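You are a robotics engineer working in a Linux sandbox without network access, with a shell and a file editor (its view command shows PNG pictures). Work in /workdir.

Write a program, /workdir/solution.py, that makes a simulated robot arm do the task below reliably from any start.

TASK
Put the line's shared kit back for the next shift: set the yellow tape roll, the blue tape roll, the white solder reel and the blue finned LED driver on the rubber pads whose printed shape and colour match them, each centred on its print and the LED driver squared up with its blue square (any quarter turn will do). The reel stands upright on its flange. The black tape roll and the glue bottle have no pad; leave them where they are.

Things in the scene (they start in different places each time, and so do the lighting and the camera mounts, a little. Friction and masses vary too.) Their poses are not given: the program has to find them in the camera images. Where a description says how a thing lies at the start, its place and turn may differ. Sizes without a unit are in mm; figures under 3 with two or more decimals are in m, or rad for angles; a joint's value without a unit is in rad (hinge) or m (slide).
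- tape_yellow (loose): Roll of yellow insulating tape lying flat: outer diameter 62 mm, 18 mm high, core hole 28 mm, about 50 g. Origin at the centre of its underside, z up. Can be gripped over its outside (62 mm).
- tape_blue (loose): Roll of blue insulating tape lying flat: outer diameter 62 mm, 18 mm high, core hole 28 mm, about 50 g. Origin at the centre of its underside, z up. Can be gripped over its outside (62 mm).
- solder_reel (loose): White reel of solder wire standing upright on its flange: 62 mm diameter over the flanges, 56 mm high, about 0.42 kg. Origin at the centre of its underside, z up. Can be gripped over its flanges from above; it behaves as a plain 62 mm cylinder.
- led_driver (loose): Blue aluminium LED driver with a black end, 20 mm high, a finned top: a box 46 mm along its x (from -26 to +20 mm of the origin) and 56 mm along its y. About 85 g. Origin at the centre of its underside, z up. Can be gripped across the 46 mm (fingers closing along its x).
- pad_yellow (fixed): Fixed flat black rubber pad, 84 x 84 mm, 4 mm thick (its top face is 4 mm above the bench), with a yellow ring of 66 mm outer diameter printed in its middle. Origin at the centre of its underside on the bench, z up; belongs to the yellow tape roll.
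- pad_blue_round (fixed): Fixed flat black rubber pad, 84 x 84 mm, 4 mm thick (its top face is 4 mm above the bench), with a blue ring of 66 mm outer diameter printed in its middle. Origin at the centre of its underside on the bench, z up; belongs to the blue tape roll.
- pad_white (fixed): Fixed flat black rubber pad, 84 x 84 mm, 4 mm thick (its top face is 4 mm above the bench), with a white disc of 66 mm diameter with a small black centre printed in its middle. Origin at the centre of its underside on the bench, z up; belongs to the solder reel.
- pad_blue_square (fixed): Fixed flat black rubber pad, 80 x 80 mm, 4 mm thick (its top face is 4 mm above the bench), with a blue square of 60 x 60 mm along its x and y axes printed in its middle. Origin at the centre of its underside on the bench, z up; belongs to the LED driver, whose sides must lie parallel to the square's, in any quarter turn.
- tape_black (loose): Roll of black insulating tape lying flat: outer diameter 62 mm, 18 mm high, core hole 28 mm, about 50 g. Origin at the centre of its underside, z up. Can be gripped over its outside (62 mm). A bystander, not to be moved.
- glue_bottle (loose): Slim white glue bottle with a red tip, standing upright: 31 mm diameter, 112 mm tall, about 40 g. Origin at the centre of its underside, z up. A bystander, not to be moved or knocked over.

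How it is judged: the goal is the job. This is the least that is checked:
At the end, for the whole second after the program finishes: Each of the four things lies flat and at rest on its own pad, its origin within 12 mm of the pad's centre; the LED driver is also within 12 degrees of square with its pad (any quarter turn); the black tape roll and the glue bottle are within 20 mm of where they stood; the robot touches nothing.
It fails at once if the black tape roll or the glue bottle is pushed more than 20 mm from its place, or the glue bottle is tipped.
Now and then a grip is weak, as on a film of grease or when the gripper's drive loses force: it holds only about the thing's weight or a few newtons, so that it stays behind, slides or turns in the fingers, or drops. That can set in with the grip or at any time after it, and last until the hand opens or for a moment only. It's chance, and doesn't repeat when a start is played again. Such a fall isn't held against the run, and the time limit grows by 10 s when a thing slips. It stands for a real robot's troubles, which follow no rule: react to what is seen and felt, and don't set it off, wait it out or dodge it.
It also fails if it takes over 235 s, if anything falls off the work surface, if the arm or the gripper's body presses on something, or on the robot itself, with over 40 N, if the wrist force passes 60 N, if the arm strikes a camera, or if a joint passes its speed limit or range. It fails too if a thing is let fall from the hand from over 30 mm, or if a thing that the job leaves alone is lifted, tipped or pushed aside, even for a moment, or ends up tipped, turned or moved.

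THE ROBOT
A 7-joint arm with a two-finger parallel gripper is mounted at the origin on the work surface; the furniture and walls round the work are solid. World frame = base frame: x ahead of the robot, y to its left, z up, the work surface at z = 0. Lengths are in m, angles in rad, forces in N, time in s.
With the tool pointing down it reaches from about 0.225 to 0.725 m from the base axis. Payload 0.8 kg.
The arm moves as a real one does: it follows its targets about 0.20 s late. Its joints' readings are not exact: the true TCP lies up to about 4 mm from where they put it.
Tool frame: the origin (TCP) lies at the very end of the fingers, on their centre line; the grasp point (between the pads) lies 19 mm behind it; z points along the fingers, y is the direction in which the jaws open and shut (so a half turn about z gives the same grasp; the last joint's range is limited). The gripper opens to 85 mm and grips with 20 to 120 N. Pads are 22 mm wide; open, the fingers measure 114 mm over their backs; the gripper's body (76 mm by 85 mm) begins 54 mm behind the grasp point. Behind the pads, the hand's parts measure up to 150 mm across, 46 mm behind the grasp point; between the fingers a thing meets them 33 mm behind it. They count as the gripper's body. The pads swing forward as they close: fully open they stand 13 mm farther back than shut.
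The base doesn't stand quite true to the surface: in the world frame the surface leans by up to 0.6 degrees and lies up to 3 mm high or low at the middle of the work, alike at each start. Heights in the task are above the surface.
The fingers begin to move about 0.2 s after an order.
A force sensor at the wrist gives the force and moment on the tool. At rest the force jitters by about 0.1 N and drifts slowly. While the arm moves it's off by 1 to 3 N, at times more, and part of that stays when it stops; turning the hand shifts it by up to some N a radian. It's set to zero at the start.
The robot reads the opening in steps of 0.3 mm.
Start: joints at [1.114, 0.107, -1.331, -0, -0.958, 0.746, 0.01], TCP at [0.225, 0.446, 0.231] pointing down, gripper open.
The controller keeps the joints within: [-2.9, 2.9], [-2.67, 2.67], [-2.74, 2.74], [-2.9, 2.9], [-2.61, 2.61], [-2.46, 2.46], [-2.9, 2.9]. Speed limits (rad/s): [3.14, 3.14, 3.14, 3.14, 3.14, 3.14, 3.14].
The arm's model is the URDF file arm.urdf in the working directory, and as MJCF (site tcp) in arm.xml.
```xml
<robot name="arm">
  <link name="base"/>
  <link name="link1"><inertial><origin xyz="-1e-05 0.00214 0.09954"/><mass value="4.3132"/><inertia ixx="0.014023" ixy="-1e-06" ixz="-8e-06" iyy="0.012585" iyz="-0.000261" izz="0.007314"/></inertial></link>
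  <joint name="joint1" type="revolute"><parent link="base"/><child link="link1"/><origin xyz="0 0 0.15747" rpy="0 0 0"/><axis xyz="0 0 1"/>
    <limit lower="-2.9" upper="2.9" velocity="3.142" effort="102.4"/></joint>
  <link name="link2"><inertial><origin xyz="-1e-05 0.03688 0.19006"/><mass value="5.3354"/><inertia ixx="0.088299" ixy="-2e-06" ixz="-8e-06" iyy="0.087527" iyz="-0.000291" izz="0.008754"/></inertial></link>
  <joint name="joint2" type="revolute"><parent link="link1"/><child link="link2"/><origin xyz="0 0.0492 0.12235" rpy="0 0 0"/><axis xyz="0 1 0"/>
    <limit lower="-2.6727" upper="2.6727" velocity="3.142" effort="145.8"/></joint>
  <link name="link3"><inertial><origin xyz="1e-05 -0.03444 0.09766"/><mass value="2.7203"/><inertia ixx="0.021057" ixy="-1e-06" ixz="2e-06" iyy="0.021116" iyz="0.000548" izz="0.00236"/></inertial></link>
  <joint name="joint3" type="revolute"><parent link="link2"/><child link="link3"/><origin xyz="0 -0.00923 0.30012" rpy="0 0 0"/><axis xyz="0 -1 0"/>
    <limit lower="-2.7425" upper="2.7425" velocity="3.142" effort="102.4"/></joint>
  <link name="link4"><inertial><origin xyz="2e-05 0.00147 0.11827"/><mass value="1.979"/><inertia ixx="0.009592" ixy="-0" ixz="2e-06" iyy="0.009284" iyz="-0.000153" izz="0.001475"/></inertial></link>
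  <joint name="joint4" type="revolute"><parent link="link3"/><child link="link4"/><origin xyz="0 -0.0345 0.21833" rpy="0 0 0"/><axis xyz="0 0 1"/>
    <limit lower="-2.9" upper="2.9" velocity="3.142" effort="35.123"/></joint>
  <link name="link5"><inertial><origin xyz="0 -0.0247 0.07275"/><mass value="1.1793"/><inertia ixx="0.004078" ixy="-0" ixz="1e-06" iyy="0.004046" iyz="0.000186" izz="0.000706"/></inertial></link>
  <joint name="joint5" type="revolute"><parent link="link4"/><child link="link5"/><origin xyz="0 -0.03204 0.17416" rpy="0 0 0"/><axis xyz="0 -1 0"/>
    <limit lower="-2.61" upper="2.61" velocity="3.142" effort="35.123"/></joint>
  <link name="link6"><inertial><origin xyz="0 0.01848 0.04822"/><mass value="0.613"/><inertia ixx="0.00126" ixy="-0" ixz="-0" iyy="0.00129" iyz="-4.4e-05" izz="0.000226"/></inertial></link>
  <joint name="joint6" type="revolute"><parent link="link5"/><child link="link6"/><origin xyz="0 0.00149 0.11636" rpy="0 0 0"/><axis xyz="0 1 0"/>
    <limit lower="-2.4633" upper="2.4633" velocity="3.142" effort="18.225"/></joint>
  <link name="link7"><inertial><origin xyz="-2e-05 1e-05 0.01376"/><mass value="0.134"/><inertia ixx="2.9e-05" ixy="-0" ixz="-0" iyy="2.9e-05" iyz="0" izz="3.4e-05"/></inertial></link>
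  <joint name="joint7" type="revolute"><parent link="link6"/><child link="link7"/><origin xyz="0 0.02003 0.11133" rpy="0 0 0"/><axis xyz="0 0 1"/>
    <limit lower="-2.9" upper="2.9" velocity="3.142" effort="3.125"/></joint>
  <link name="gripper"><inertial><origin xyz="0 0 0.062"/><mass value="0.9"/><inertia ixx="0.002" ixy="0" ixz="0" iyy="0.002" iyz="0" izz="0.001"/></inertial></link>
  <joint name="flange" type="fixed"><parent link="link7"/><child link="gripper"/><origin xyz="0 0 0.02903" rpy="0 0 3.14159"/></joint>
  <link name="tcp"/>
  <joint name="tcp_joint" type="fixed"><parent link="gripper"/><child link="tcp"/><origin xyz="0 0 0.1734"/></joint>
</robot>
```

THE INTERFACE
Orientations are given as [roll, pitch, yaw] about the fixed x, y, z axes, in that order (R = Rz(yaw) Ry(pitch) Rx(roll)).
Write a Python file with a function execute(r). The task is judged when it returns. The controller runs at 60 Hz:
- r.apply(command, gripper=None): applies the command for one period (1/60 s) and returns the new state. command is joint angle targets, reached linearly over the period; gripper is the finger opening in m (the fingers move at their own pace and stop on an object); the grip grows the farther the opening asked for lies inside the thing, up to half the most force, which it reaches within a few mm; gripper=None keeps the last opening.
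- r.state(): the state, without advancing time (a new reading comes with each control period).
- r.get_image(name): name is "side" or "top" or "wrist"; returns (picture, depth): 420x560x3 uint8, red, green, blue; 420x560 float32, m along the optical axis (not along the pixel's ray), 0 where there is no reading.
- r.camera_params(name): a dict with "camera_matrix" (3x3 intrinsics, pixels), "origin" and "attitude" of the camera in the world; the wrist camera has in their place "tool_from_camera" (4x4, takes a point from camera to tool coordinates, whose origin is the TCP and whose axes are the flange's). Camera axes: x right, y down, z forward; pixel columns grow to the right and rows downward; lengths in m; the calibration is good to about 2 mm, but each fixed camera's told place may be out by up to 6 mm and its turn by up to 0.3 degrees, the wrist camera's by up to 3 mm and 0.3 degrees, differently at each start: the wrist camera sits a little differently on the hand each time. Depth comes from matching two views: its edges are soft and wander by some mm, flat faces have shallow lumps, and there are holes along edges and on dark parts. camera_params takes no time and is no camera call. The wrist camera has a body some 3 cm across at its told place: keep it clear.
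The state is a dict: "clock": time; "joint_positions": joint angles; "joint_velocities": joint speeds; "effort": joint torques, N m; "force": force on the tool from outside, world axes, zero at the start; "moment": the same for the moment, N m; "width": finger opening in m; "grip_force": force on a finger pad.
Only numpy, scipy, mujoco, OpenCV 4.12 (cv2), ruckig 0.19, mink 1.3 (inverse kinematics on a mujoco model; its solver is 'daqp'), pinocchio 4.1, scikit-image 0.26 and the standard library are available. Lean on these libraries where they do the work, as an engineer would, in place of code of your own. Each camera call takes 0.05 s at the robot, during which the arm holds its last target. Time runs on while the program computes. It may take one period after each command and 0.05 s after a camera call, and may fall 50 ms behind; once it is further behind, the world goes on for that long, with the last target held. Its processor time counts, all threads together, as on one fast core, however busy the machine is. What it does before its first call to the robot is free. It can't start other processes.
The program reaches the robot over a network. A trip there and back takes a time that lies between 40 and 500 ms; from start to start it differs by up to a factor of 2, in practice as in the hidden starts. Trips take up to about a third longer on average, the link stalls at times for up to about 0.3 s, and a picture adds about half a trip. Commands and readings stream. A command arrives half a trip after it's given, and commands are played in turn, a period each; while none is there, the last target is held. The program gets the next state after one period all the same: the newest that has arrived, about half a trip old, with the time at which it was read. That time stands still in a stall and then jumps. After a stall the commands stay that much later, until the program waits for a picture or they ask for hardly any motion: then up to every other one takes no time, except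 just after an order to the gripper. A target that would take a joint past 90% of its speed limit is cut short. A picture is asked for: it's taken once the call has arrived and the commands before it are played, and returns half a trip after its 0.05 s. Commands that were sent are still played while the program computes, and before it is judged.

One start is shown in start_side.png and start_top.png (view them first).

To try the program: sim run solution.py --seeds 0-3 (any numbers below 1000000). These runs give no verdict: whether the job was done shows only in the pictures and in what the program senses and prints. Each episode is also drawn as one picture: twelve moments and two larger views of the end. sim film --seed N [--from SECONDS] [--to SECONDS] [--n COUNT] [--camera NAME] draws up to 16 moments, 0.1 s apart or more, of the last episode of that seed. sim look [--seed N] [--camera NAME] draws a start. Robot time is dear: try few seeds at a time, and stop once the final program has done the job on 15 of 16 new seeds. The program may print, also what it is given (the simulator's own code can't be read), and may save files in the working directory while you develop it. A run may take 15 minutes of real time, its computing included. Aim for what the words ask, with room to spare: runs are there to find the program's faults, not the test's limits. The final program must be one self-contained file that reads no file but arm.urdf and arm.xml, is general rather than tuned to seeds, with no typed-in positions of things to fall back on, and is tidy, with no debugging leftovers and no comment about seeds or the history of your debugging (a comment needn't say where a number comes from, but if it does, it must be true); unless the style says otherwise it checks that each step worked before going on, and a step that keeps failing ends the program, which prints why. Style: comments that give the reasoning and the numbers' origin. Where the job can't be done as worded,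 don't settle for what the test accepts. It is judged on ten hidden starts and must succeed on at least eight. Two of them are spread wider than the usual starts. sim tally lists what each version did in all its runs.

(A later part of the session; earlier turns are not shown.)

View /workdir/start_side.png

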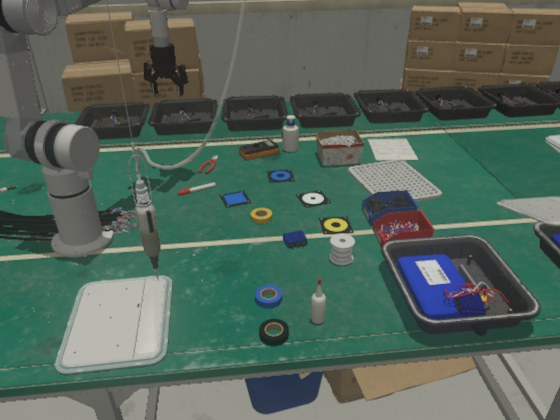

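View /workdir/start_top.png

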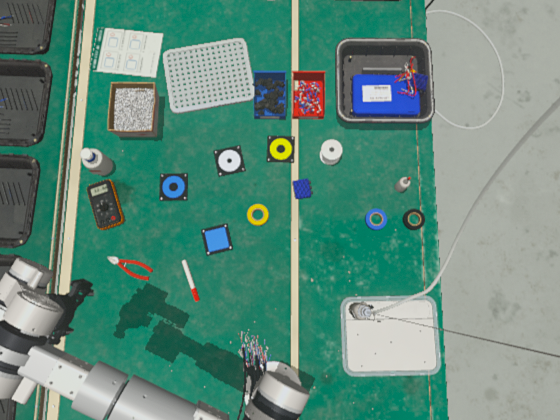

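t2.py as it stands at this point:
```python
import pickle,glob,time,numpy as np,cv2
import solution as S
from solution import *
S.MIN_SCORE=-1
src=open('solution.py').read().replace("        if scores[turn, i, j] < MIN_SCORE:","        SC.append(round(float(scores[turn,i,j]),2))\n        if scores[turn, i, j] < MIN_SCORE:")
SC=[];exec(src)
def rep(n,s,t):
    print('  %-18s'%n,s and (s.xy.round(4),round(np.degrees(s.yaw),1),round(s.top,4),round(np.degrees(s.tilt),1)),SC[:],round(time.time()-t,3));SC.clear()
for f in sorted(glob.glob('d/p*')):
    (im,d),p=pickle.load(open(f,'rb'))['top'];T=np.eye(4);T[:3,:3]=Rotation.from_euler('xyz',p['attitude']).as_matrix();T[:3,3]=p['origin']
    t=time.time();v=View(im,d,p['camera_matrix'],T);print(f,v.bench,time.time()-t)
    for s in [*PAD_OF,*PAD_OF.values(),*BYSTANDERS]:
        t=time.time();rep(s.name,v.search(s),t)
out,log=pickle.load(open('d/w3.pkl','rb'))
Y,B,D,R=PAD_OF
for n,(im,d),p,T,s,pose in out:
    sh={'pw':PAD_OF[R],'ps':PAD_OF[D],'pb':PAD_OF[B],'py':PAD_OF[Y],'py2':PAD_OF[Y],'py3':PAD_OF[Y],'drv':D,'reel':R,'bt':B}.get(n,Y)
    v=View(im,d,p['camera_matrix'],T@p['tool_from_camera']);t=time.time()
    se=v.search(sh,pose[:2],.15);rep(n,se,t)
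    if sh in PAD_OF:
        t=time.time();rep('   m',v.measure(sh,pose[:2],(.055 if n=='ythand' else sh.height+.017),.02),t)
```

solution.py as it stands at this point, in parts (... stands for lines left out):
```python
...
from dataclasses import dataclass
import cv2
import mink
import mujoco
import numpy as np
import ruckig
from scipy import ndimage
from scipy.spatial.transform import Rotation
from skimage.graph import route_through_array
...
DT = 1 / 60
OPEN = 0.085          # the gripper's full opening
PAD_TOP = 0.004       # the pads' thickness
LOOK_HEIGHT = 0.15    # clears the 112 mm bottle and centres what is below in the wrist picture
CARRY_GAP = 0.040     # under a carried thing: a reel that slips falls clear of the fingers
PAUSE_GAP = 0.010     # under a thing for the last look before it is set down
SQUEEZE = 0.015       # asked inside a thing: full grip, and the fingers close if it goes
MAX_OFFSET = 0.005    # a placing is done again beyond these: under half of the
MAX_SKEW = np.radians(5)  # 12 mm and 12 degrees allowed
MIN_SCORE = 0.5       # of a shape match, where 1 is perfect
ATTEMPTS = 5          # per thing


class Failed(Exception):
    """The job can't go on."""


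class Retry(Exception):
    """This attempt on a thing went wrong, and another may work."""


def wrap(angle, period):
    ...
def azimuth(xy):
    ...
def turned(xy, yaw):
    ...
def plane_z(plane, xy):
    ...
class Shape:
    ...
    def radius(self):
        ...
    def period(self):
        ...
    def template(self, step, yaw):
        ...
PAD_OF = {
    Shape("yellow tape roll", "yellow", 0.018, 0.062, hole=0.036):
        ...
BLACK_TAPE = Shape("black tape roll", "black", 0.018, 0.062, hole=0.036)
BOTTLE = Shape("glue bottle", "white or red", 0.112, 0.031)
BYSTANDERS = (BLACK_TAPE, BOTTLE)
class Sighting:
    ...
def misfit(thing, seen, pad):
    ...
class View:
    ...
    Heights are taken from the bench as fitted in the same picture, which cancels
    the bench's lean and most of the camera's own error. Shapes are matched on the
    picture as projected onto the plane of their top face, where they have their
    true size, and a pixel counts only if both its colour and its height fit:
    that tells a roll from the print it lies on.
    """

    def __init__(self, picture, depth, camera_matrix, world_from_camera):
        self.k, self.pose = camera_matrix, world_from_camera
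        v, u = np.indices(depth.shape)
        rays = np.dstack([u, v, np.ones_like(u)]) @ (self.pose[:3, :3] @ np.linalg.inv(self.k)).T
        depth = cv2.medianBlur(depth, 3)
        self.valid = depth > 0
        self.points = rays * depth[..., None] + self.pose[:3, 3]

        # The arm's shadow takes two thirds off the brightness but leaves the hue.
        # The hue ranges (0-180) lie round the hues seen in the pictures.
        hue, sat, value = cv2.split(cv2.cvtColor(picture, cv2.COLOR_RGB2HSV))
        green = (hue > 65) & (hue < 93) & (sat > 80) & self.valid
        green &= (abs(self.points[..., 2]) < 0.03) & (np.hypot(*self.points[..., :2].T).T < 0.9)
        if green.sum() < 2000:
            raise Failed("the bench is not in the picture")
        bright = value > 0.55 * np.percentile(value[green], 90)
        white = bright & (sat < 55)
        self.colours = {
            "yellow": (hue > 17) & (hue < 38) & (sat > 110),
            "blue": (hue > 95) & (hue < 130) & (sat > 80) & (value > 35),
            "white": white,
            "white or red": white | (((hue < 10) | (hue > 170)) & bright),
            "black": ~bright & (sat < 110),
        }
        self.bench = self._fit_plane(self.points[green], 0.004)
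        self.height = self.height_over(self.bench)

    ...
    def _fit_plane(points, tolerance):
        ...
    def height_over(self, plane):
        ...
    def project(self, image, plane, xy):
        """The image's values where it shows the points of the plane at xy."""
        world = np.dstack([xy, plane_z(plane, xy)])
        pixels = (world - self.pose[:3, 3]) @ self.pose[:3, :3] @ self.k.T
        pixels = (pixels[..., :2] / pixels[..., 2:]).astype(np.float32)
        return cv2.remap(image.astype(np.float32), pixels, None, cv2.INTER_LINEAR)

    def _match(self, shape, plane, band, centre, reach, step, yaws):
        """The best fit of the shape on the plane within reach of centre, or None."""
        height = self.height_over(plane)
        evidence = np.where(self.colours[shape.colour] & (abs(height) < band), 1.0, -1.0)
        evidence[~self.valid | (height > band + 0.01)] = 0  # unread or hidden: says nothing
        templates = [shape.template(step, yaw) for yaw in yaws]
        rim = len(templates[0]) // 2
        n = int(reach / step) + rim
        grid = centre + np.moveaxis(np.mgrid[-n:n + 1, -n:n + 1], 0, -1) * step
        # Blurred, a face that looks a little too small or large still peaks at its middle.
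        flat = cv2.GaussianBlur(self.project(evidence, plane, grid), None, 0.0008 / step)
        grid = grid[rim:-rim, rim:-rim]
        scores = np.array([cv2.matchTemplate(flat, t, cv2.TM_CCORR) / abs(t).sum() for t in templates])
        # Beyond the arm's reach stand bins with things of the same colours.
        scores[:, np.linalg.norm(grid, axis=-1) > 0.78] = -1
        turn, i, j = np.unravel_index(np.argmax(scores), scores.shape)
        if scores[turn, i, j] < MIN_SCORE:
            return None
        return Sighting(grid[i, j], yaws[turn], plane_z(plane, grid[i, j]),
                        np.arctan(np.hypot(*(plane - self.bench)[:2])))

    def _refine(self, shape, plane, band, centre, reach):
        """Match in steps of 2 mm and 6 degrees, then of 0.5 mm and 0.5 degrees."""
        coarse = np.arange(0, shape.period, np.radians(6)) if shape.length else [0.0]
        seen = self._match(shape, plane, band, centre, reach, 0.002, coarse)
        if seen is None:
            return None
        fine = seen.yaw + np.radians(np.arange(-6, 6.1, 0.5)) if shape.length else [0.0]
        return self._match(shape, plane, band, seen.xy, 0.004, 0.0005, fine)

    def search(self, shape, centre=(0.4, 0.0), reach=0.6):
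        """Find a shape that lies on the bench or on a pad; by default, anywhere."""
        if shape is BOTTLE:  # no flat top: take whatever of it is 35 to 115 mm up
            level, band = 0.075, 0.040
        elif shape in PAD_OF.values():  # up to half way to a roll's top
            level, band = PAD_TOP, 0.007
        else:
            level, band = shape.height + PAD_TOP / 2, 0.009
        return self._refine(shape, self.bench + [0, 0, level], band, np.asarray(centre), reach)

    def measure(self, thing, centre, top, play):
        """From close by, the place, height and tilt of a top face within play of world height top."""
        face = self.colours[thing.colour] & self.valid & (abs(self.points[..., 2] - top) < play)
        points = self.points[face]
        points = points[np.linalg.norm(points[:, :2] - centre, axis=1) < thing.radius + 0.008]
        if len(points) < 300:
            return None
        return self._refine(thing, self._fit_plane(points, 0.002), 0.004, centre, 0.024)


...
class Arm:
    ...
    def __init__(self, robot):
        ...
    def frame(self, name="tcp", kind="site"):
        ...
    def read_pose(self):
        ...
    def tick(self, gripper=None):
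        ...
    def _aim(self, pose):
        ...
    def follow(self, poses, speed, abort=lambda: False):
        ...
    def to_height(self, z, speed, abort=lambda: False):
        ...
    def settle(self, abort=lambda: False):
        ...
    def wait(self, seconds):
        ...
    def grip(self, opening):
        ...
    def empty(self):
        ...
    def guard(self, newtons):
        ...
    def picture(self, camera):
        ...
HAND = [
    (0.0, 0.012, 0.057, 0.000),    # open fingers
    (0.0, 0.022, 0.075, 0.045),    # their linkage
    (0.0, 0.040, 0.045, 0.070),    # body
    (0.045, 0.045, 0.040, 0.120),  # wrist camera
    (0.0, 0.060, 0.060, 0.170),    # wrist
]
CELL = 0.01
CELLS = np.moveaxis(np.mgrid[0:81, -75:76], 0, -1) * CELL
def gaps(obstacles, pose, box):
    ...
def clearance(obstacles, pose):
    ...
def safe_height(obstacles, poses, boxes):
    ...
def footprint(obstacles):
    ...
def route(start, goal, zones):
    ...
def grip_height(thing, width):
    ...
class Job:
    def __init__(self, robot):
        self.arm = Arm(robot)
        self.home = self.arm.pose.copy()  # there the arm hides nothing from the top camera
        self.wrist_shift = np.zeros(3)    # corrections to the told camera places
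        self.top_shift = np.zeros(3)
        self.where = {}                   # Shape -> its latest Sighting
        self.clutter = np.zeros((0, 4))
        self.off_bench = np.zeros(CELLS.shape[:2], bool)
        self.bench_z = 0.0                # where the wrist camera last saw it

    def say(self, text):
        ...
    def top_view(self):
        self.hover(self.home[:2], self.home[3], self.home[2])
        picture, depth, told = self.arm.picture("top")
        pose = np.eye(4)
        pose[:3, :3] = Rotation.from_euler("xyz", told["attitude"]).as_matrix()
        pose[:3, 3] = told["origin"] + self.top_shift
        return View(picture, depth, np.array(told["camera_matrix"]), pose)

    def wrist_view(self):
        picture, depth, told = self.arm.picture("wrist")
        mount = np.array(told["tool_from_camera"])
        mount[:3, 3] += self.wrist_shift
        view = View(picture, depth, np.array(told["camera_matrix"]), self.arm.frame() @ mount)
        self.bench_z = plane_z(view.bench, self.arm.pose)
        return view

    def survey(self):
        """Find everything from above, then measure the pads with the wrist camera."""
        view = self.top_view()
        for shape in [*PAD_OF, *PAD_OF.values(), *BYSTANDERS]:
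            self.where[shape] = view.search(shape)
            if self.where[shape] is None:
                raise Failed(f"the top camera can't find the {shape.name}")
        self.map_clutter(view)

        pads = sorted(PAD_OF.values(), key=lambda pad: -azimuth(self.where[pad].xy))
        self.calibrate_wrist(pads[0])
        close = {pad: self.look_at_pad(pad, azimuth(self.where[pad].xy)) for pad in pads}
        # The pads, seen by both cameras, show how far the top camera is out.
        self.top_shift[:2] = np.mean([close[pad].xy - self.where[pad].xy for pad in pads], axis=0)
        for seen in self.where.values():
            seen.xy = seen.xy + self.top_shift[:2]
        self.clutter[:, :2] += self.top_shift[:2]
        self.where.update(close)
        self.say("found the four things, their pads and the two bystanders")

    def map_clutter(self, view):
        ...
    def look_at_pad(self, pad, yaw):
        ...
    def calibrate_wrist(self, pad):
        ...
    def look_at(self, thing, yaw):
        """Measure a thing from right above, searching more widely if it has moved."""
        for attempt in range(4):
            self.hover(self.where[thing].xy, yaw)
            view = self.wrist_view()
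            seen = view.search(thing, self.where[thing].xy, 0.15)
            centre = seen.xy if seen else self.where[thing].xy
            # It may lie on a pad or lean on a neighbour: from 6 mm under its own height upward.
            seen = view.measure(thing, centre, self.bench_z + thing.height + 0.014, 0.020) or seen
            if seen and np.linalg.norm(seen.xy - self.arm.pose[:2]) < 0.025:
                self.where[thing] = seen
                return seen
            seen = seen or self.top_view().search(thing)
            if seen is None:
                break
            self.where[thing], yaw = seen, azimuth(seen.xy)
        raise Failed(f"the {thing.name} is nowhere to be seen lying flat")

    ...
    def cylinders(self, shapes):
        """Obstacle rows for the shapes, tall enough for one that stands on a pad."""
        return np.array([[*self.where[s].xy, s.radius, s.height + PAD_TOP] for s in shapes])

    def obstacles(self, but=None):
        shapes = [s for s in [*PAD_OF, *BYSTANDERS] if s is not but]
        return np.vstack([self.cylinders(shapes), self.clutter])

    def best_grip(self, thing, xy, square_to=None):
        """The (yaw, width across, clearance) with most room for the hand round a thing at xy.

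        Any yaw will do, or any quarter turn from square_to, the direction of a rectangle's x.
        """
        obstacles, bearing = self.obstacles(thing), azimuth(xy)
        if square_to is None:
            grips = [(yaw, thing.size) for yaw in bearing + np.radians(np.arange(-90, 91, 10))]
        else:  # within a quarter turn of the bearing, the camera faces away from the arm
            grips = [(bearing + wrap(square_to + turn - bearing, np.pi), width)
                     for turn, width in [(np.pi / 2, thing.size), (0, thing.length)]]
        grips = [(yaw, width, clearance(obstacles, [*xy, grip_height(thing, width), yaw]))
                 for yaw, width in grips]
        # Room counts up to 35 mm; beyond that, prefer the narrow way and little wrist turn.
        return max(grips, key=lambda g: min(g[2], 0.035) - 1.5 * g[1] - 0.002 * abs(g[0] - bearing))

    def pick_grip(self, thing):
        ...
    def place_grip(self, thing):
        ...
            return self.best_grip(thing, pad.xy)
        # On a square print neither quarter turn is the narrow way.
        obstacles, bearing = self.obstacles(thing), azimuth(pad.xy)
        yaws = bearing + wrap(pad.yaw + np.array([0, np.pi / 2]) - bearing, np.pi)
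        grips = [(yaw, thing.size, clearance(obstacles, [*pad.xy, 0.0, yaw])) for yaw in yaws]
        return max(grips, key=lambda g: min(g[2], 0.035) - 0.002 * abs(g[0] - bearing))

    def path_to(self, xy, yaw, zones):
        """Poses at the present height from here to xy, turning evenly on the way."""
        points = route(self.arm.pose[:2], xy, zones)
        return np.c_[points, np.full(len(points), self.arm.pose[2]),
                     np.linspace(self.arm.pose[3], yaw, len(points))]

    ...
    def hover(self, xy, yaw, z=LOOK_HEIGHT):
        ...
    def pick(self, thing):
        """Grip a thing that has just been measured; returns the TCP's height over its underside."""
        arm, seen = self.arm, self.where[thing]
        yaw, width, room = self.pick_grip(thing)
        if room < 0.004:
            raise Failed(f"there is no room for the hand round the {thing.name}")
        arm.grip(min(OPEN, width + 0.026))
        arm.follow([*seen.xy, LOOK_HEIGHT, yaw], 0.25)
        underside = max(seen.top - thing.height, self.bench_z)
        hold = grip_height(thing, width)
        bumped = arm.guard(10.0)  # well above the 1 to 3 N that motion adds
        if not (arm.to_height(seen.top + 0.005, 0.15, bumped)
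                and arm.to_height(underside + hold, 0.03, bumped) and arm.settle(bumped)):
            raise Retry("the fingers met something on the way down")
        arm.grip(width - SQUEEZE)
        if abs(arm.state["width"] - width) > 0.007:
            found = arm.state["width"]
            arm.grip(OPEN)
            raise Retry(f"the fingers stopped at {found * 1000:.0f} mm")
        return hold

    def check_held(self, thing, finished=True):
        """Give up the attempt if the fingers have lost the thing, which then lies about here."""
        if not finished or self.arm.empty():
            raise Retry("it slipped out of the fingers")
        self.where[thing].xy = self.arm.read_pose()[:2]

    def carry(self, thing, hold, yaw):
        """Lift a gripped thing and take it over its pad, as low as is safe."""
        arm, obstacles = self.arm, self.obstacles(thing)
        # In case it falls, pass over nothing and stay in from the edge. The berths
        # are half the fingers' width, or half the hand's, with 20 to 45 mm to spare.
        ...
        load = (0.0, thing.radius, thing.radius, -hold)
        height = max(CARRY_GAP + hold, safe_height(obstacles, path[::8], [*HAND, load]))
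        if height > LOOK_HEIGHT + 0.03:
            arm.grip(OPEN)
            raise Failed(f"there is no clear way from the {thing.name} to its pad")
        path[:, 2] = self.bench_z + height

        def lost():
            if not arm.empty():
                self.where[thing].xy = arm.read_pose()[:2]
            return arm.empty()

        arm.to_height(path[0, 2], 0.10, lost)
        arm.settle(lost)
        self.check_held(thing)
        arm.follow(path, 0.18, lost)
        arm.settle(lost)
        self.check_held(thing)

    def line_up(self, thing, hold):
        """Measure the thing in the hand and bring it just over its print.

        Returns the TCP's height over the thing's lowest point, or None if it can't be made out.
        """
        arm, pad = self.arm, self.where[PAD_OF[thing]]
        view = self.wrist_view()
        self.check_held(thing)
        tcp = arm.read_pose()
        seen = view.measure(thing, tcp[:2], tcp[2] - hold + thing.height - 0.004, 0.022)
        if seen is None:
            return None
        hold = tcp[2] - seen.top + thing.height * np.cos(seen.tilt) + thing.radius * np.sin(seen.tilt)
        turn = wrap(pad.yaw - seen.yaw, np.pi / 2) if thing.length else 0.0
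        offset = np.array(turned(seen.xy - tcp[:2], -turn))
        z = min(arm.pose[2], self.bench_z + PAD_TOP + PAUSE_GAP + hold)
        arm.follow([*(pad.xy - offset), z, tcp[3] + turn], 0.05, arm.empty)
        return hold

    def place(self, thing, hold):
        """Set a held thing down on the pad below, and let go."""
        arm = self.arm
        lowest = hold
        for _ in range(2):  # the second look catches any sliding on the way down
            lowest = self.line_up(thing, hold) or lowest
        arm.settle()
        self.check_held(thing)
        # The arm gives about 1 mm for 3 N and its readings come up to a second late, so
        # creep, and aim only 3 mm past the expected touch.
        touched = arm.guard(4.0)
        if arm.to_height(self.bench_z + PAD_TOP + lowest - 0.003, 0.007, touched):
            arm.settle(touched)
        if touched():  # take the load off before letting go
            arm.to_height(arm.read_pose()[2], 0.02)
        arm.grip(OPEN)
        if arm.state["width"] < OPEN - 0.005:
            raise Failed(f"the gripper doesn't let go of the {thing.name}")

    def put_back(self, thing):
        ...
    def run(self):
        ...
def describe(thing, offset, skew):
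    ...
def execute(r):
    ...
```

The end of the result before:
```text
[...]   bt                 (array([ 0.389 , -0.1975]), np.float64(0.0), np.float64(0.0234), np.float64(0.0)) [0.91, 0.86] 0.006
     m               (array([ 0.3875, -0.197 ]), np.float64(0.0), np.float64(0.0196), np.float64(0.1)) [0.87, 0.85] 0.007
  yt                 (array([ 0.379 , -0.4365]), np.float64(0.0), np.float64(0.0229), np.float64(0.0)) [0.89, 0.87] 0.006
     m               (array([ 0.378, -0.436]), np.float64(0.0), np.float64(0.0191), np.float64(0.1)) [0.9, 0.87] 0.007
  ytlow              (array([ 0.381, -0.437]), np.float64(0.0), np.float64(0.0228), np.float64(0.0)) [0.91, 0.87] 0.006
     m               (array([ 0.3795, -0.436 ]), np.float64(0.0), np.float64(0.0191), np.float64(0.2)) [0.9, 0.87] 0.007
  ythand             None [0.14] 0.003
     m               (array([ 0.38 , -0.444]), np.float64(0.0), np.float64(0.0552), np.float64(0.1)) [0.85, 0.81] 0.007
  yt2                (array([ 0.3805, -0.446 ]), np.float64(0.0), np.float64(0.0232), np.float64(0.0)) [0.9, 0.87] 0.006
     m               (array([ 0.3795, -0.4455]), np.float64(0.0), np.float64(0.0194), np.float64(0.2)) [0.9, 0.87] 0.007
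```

```bash
cd /workdir; python3 - <<'E'
s=open('solution.py').read()
s=s.replace('''        """The best fit of the shape on the plane within reach of centre, or None."""
        height = self.height_over(plane)
        evidence = np.where(self.colours[shape.colour] & (abs(height) < band), 1.0, -1.0)
        evidence[~self.valid | (height > band + 0.01)] = 0  # unread or hidden: says nothing
''','''        """The best fit of the shape within reach of centre, or None; band is (low, high) about the plane."""
        height = self.height_over(plane)
        evidence = np.where(self.colours[shape.colour] & (band[0] < height) & (height < band[1]), 1.0, -1.0)
        evidence[~self.valid | (height > band[1] + 0.01)] = 0  # unread or hidden: says nothing
''')
s=s.replace('''            level, band = 0.075, 0.040
        elif shape in PAD_OF.values():  # up to half way to a roll's top
            level, band = PAD_TOP, 0.007
        else:
            level, band = shape.height + PAD_TOP / 2, 0.009
''','''            level, band = 0.075, (-0.040, 0.040)
        elif shape in PAD_OF.values():  # up to half way to a roll's top
            level, band = PAD_TOP, (-0.012, 0.007)
        else:  # depth edges are soft: the outline lies half way up the step
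            level, band = shape.height + PAD_TOP / 2, (-shape.height / 2 - 0.001, 0.012)
''')
s=s.replace("self._fit_plane(points, 0.002), 0.004, centre","self._fit_plane(points, 0.002), (-0.004, 0.004), centre")
open('solution.py','w').write(s)
s=open('t2.py').read()
s=s.replace('''SC.append(round(float(scores[turn,i,j]),2))''','''SC.append(round(float(scores[turn,i,j]),2));far=np.linalg.norm(grid-grid[i,j],axis=-1)>.06\\n        if far.any(): SC.append(('2nd',round(float(scores[:,far].max()),2)))''')
s+='''
    else:
        m=(np.linalg.norm(v.points[...,:2]-se.xy,axis=-1)<.035)&v.valid;print('     pad h',np.median(v.height[m]))
'''
s=s.replace("s and (s.xy.round(4),round(np.degrees(s.yaw),1),round(s.top,4),round(np.degrees(s.tilt),1))","s and np.r_[s.xy,np.degrees(s.yaw),s.top].round(4).tolist()")
open('t2.py','w').write(s)
E
python3 t2.py
```

```text
d/p13707915.pkl [ 0.00333567 -0.00224961  0.00546754] 0.0241701602935791
  yellow tape roll   [0.3815, -0.4365, 0.0, 0.0277] [0.85, ('2nd', 0.24), 0.81] 0.052
  blue tape roll     [0.392, -0.197, 0.0, 0.0272] [0.74, ('2nd', 0.3), 0.7] 0.03
  LED driver         [0.661, -0.0545, 180.0, 0.0298] [0.76, ('2nd', 0.18), 0.75] 0.209
  solder reel        [0.521, -0.0945, 0.0, 0.0654] [0.84, ('2nd', 0.17), 0.81] 0.032
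  yellow ring pad    [0.5075, 0.044, 0.0, 0.0111] [0.74, ('2nd', 0.24), 0.71] 0.03
  blue ring pad      [0.393, 0.1745, 0.0, 0.0104] [0.7, ('2nd', 0.55), 0.67] 0.031
  blue square pad    [0.53, 0.198, 15.5, 0.0108] [0.78, ('2nd', 0.59), 0.75] 0.129
  white disc pad     [0.537, 0.341, 0.0, 0.0105] [0.71, ('2nd', 0.32), 0.69] 0.028
  black tape roll    [0.6385, -0.2295, 0.0, 0.0281] [0.59, ('2nd', 0.34), 0.55] 0.026
  glue bottle        [0.597, -0.3655, 0.0, 0.0833] [0.76, ('2nd', 0.46), 0.74] 0.025
d/p13708245.pkl [ 0.00386398  0.00506331 -0.00448993] 0.010774850845336914
  yellow tape roll   [0.545, -0.2535, 0.0, 0.0163] [0.72, ('2nd', 0.28), 0.69] 0.027
  blue tape roll     [0.529, -0.1605, 0.0, 0.0167] [0.68, ('2nd', 0.33), 0.65] 0.026
  LED driver         [0.5405, 0.02, 90.0, 0.0197] [0.76, ('2nd', 0.18), 0.74] 0.163
  solder reel        [0.6275, -0.128, 0.0, 0.0553] [0.86, ('2nd', 0.23), 0.83] 0.027
  yellow ring pad    [0.4185, 0.131, 0.0, 0.0018] [0.66, ('2nd', 0.24), 0.63] 0.028
  blue ring pad      [0.5365, 0.346, 0.0, 0.0033] [0.7, ('2nd', 0.56), 0.67] 0.027
  blue square pad    [0.5475, 0.1575, 0.0, 0.0024] [0.84, ('2nd', 0.58), 0.79] 0.115
  white disc pad     [0.7125, 0.0205, 0.0, 0.0024] [0.72, ('2nd', 0.35), 0.69] 0.033
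  black tape roll    [0.4245, -0.229, 0.0, 0.016] [0.61, ('2nd', 0.32), 0.58] 0.028
  glue bottle        [0.5875, -0.3565, 0.0, 0.071] [0.66, ('2nd', 0.45), 0.64] 0.024
d/p13708561.pkl [0.00610942 0.00344627 0.00259355] 0.01056814193725586
  yellow tape roll   [0.5765, -0.1825, 0.0, 0.0255] [0.74, ('2nd', 0.25), 0.7] 0.026
  blue tape roll     [0.441, -0.391, 0.0, 0.0239] [0.75, ('2nd', 0.36), 0.72] 0.026
  LED driver         [0.618, -0.3085, 110.0, 0.0273] [0.85, ('2nd', 0.19), 0.82] 0.165
  solder reel        [0.686, -0.157, 0.0, 0.0642] [0.81, ('2nd', 0.21), 0.78] 0.03
  yellow ring pad    [0.5955, 0.035, 0.0, 0.0104] [0.69, ('2nd', 0.18), 0.67] 0.025
  blue ring pad      [0.4585, 0.266, 0.0, 0.0103] [0.66, ('2nd', 0.53), 0.63] 0.024
  blue square pad    [0.4455, 0.0515, 0.0, 0.0095] [0.79, ('2nd', 0.61), 0.74] 0.109
  white disc pad     [0.5995, 0.2635, 0.0, 0.0112] [0.71, ('2nd', 0.3), 0.69] 0.031
  black tape roll    [0.6455, -0.3955, 0.0, 0.0252] [0.66, ('2nd', 0.36), 0.62] 0.028
  glue bottle        [0.441, -0.0935, 0.0, 0.08] [0.83, ('2nd', 0.41), 0.8] 0.026
  pw                 [0.5385, 0.342, 0.0, 0.0086] [0.93, ('2nd', 0.1), 0.92] 0.007
     pad h 0.2260149
  ps                 [0.5315, 0.1985, 14.5, 0.0086] [0.93, ('2nd', 0.56), 0.93] 0.053
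     pad h 0.2254192
  pb                 [0.394, 0.1755, 0.0, 0.0079] [0.87, ('2nd', 0.43), 0.86] 0.007
     pad h 0.22658724
  py                 [0.5075, 0.0445, 0.0, 0.0082] [0.92, ('2nd', 0.13), 0.88] 0.007
     pad h 0.22594029
  py2                [0.5075, 0.046, 0.0, 0.0082] [0.83, ('2nd', 0.09), 0.79] 0.007
     pad h 0.22632295
  py3                [0.506, 0.0445, 0.0, 0.0082] [0.92, ('2nd', 0.12), 0.89] 0.007
     pad h 0.22566614
  drv                [0.664, -0.054, 172.5, 0.0269] [0.9, ('2nd', 0.16), 0.89] 0.05
     m               [0.6625, -0.0535, 172.5, 0.0212] [0.94, 0.91] 0.052
  reel               [0.521, -0.0955, 0.0, 0.0621] [0.9, ('2nd', 0.08), 0.88] 0.007
     m               [0.52, -0.095, 0.0, 0.0584] [0.93, 0.91] 0.007
  bt                 [0.389, -0.1975, 0.0, 0.0234] [0.91, ('2nd', 0.14), 0.86] 0.007
     m               [0.3875, -0.197, 0.0, 0.0196] [0.87, 0.85] 0.007
  yt                 [0.379, -0.4365, 0.0, 0.0229] [0.89, ('2nd', 0.12), 0.87] 0.007
     m               [0.378, -0.436, 0.0, 0.0191] [0.9, 0.87] 0.008
  ytlow              [0.3815, -0.437, 0.0, 0.0228] [0.91, ('2nd', 0.08), 0.87] 0.007
     m               [0.3795, -0.436, 0.0, 0.0191] [0.9, 0.87] 0.007
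  ythand             None [0.13, ('2nd', 0.09)] 0.003
     m               [0.38, -0.444, 0.0, 0.0552] [0.85, 0.81] 0.007
  yt2                [0.3805, -0.446, 0.0, 0.0232] [0.9, ('2nd', 0.13), 0.87] 0.007
     m               [0.3795, -0.4455, 0.0, 0.0194] [0.9, 0.87] 0.007
```

```bash
cd /workdir; python3 - <<'E'
s=open('solution.py').read()
def rp(a,b):
    global s
    assert s.count(a)==1,a
    s=s.replace(a,b)
rp("MIN_SCORE = 0.5       # of a shape match, where 1 is perfect\n","")
rp('''ATTEMPTS = 5          # per thing
''','''ATTEMPTS = 5          # per thing
# Least score of a shape match. True ones score about 0.6 to 0.85 from the top camera
# and 0.8 to 0.95 from the wrist; 1 would be perfect.
TOP_SCORE, WRIST_SCORE = 0.4, 0.6
''')
rp('''camera_matrix, world_from_camera):
        self.k, self.pose = camera_matrix, world_from_camera
''','''camera_matrix, world_from_camera, min_score):
        self.k, self.pose, self.min_score = np.array(camera_matrix), world_from_camera, min_score
''')
rp("< MIN_SCORE:","< self.min_score:")
rp('''View(picture, depth, np.array(told["camera_matrix"]), pose)''','''View(picture, depth, told["camera_matrix"], pose, TOP_SCORE)''')
rp('''np.array(told["camera_matrix"]), self.arm.frame() @ mount)''','''told["camera_matrix"], self.arm.frame() @ mount, WRIST_SCORE)''')
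rp("def _match(self, shape, plane, band, centre, reach, step, yaws):","def _match(self, shape, plane, band, centre, reach, step, yaws, taken=()):")
rp('''> 0.78] = -1
''','''> 0.78] = -1
        for xy in taken:
            scores[:, np.linalg.norm(grid - xy, axis=-1) < 0.04] = -1
''')
rp("def _refine(self, shape, plane, band, centre, reach):","def _refine(self, shape, plane, band, centre, reach, taken=()):")
rp("0.002, coarse)","0.002, coarse, taken)")
rp('''reach=0.6):
        """Find a shape that lies on the bench or on a pad; by default, anywhere."""''','''reach=0.6, taken=()):
        """Find a shape on the bench or on a pad; by default anywhere, but not at the taken places."""''')
rp("np.asarray(centre), reach)","np.asarray(centre), reach, taken)")
rp('''        for shape in [*PAD_OF, *PAD_OF.values(), *BYSTANDERS]:
            self.where[shape] = view.search(shape)
            if self.where[shape] is None:
                raise Failed(f"the top camera can't find the {shape.name}")
''','''        # Rectangles first: a ring half fits a blue rectangle, better than the other way round.
        for shape in sorted([*PAD_OF, *PAD_OF.values(), *BYSTANDERS], key=lambda s: -s.length):
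            seen = view.search(shape, taken=[other.xy for other in self.where.values()])
            if seen is None:
                raise Failed(f"the top camera can't find the {shape.name}")
            self.where[shape] = seen
''')
rp('''        self.clutter = np.zeros((0, 4))
''','''        self.stature = {}                 # Shape -> its height as the wrist camera reads it
        self.clutter = np.zeros((0, 4))
''')
rp('''                self.where[thing] = seen
                return seen
''','''                self.where[thing] = seen
                self.stature.setdefault(thing, seen.top - self.bench_z)
                return seen
''')
rp('''        underside = max(seen.top - thing.height, self.bench_z)
''','''        # Tops read about 2 mm low against the bench, and the driver's fins lower still.
        underside = max(seen.top - thing.height, self.bench_z - 0.002)
''')
rp("seen.top + thing.height * np.cos(seen.tilt) + thing.radius * np.sin(seen.tilt)","seen.top + self.stature[thing] * np.cos(seen.tilt) + thing.radius * np.sin(seen.tilt)")
a=s.index("    def best_grip");b=s.index("    def path_to")
s=s[:a]+'''    def best_grip(self, thing, xy, square_to, widths):
        """The (yaw, width across, clearance) with most room for the hand round a thing at xy.

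        A round thing allows any yaw. For the driver the fingers close along the direction
        square_to or across it, and meet the first or the second of the widths.
        """
        # Within a quarter turn of the bearing, the camera faces away from the arm.
        bearing = azimuth(xy)
        if thing.length:
            grips = zip(bearing + wrap(square_to + np.array([np.pi / 2, 0]) - bearing, np.pi), widths)
        else:
            grips = [(yaw, thing.size) for yaw in bearing + np.radians(np.arange(-90, 91, 10))]
        obstacles = self.obstacles(thing)
        grips = [(yaw, width, clearance(obstacles, np.r_[xy, grip_height(thing, width), yaw]))
                 for yaw, width in grips]
        # Room counts up to 35 mm. The driver's wide way must gain 20 mm of it; little wrist turn breaks ties.
        return max(grips, key=lambda g: min(g[2], 0.035) - 2 * g[1] - 0.002 * abs(g[0] - bearing))

    def pick_grip(self, thing):
        seen = self.where[thing]
        return self.best_grip(thing, seen.xy, seen.yaw, (thing.size, thing.length))

    def place_grip(self, thing):
        pad = self.where[PAD_OF[thing]]
        return self.best_grip(thing, pad.xy, pad.yaw, (thing.size, thing.size))

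'''+s[b:]
rp('''    def check_held(self, thing, finished=True):
        """Give up the attempt if the fingers have lost the thing, which then lies about here."""
        if not finished or self.arm.empty():
            raise Retry("it slipped out of the fingers")
        self.where[thing].xy = self.arm.read_pose()[:2]
''','''    def lost(self, thing):
        """Whether the fingers are empty. While they aren't, keeps track of where the thing would fall."""
        if not self.arm.empty():
            self.where[thing].xy = self.arm.read_pose()[:2]
        return self.arm.empty()

    def move_held(self, thing, poses, speed):
        """Move a gripped thing and come to rest; stops at once if it slips out."""
        self.arm.follow(poses, speed, lambda: self.lost(thing))
        self.arm.settle(lambda: self.lost(thing))
        if self.lost(thing):
            raise Retry("it slipped out of the fingers")
''')
a=s.index("\n        def lost():");b=s.index("    def line_up")
s=s[:a]+'''        self.move_held(thing, path[0], 0.10)
        self.move_held(thing, path, 0.18)

'''+s[b:]
rp('''        view = self.wrist_view()
        self.check_held(thing)
''','''        view = self.wrist_view()
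''')
rp("arm.follow([*(pad.xy - offset), z, tcp[3] + turn], 0.05, arm.empty)","self.move_held(thing, [*(pad.xy - offset), z, tcp[3] + turn], 0.05)")
rp('''        arm.settle()
        self.check_held(thing)
''','''        if self.lost(thing):
            raise Retry("it slipped out of the fingers")
''')
open('solution.py','w').write(s)
E
cat > tail.py <<'E'

import pickle,time,traceback
_ex=execute
class _P:
    def __init__(s,r): s.r=r;s.pics=[];s.log=[]
    def state(s): return s.r.state()
    def camera_params(s,n): return s.r.camera_params(n)
    def apply(s,q,g=None):
        t=s.r.apply(q,g);s.log.append(np.r_[t['clock'],q,t['joint_positions'],t['force'],t['width'],t['grip_force']]);return t
    def get_image(s,n):
        o=s.r.get_image(n);s.pics.append((n,o,s.r.camera_params(n),s.r.state()));return o
_m=View.measure
def _mm(self,thing,c,top,play):
    s=_m(self,thing,c,top,play)
    print('        measure',thing.name,s and ((s.xy-c).round(4),'top-exp %.4f h %.4f tilt %.1f'%(s.top-top,s.top-plane_z(self.bench,s.xy),np.degrees(s.tilt))));return s
View.measure=_mm
_g=Arm.grip
def _gg(self,o):
    print('        grip %.3f at t=%.1f'%(o,self.state['clock']),self.read_pose().round(4),'cmd z %.4f'%self.pose[2],self.state['force'].round(1),end=' ');_g(self,o);print('->',round(self.state['width'],4),round(self.state['grip_force']),self.state['force'].round(1))
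Arm.grip=_gg
def execute(r):
    p=_P(r)
    try: _ex(p)
    except Exception: print(traceback.format_exc())
    f='d/r%d.pkl'%(time.time()*1000%1e8);print(f)
    pickle.dump((p.pics,np.array(p.log)),open(f,'wb'))
E
cat solution.py tail.py > dev.py; sim run dev.py --seeds 1-2
```

```text
seed 1: ran (15.69 s, 0.65 s of it while the program computed)
  peaks (forces smoothed over 0.04 s; joint_speed as a share of its limit): {'wrist_N': 0.69, 'joint_speed': 0.53}
  printed:
     14.2 s  stopped: the wrist camera can't find the yellow ring pad
    d/r14285699.pkl
seed 2: ran (93.73 s, 1.11 s of it while the program computed)
  peaks (forces smoothed over 0.04 s; joint_speed as a share of its limit): {'wrist_N': 10.49, 'joint_speed': 0.53}
  printed:
     18.1 s  found the four things, their pads and the two bystanders
            measure yellow tape roll (array([-0.001,  0.001]), 'top-exp -0.0159 h 0.0161 tilt 0.0')
            grip 0.085 at t=21.0 [ 0.5706 -0.1873  0.15   -0.3172] cmd z 0.1500 [-1.1 -0.5 -0.1] -> 0.0854 0 [-1.  -0.4 -0. ]
            grip 0.047 at t=23.9 [ 0.5693 -0.1868  0.0017 -0.3171] cmd z 0.0008 [-1.1 -0.4  0.2] -> 0.0593 65 [-1.7 -0.5  2.5]
     25.8 s  yellow tape roll: it slipped out of the fingers
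            grip 0.085 at t=26.8 [ 0.5703 -0.187   0.0935 -0.3171] cmd z 0.1500 [-1.3 -1.3  1. ] -> 0.0851 0 [-1.1 -0.5  0.1]
            measure yellow tape roll (array([-0.001 ,  0.0005]), 'top-exp -0.0158 h 0.0162 tilt 0.1')
            grip 0.085 at t=28.4 [ 0.5696 -0.1869  0.1501 -0.3169] cmd z 0.1500 [-1.  -0.4 -0. ] -> 0.0851 0 [-1.  -0.4  0.1]
            grip 0.047 at t=31.4 [ 0.5672 -0.185   0.0018 -0.315 ] cmd z 0.0009 [-1.4 -0.8  0.3] -> 0.0593 65 [-1.3  0.1  2.2]
            measure yellow tape roll (array([0.001 , 0.0005]), 'top-exp 0.0028 h 0.0567 tilt 0.2')
            measure yellow tape roll (array([0.001 , 0.0005]), 'top-exp 0.0028 h 0.0305 tilt 0.2')
            grip 0.085 at t=41.2 [0.5883 0.0299 0.006  0.0515] cmd z 0.0060 [-4.7 -0.3  9.5] -> 0.0851 0 [-1.4 -0.6 -0.3]
            measure yellow tape roll (array([-0.0005,  0.    ]), 'top-exp -0.0119 h 0.0201 tilt 0.2')
     44.6 s  yellow tape roll: on its pad, 1.6 mm off centre
            measure LED driver (array([0.    , 0.0015]), 'top-exp -0.0177 h 0.0163 tilt 1.2')
            grip 0.082 at t=48.0 [ 0.6121 -0.3132  0.15   -1.2217] cmd z 0.1500 [-1.6  0.1 -0.1] -> 0.0821 0 [-1.7  0.  -0.1]
            grip 0.041 at t=51.9 [ 0.6103 -0.3158  0.0028 -1.1605] cmd z 0.0018 [-1.6  0.2  0.1] -> 0.0544 69 [-2.2  0.2  2.5]
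            measure LED driver (array([0., 0.]), 'top-exp 0.0031 h 0.0595 tilt 0.5')
            measure LED driver (array([0., 0.]), 'top-exp 0.0031 h 0.0309 tilt 0.4')
            grip 0.085 at t=63.1 [0.4384 0.047  0.0025 0.0699] cmd z 0.0016 [-0.3 -0.   1.5] -> 0.0851 0 [-0.4 -0.6  0. ]
            measure LED driver (array([-0.0005,  0.0005]), 'top-exp -0.0137 h 0.0203 tilt 1.6')
     66.5 s  LED driver: on its pad, 1.8 mm off centre, 1.0 degrees out of square
            measure solder reel (array([-0.001 ,  0.0005]), 'top-exp -0.0159 h 0.0541 tilt 0.0')
            grip 0.085 at t=70.0 [ 0.6801 -0.1618  0.1497 -0.2337] cmd z 0.1500 [-1.1 -0.5 -0.2] -> 0.0851 0 [-1.1 -0.6  0. ]
            grip 0.047 at t=73.0 [ 0.6798 -0.1623  0.0275 -0.2343] cmd z 0.0265 [-0.9 -0.6 -0.3] -> 0.0599 68 [-0.9 -0.4  1.5]
            measure solder reel (array([0.0005, 0.0005]), 'top-exp 0.0028 h 0.0951 tilt 0.2')
            measure solder reel (array([0.0005, 0.0005]), 'top-exp 0.0028 h 0.0685 tilt 0.1')
            grip 0.085 at t=84.2 [0.5954 0.2577 0.0313 0.4091] cmd z 0.0313 [-4.4 -1.7  7.2] -> 0.0851 0 [-0.6 -0.2  0.3]
            measure solder reel (array([0., 0.]), 'top-exp -0.0120 h 0.0580 tilt 0.1')
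     87.4 s  solder reel: on its pad, 1.2 mm off centre
            measure blue tape roll (array([-0.0005,  0.001 ]), 'top-exp -0.0158 h 0.0162 tilt 0.1')
     92.2 s  stopped: there is no room for the hand round the blue tape roll
    d/r14372577.pkl
seed 1 drawn, picture: /workdir/pics/film_6_1.png
seed 2 drawn, picture: /workdir/pics/film_6_2.png
2 run
```

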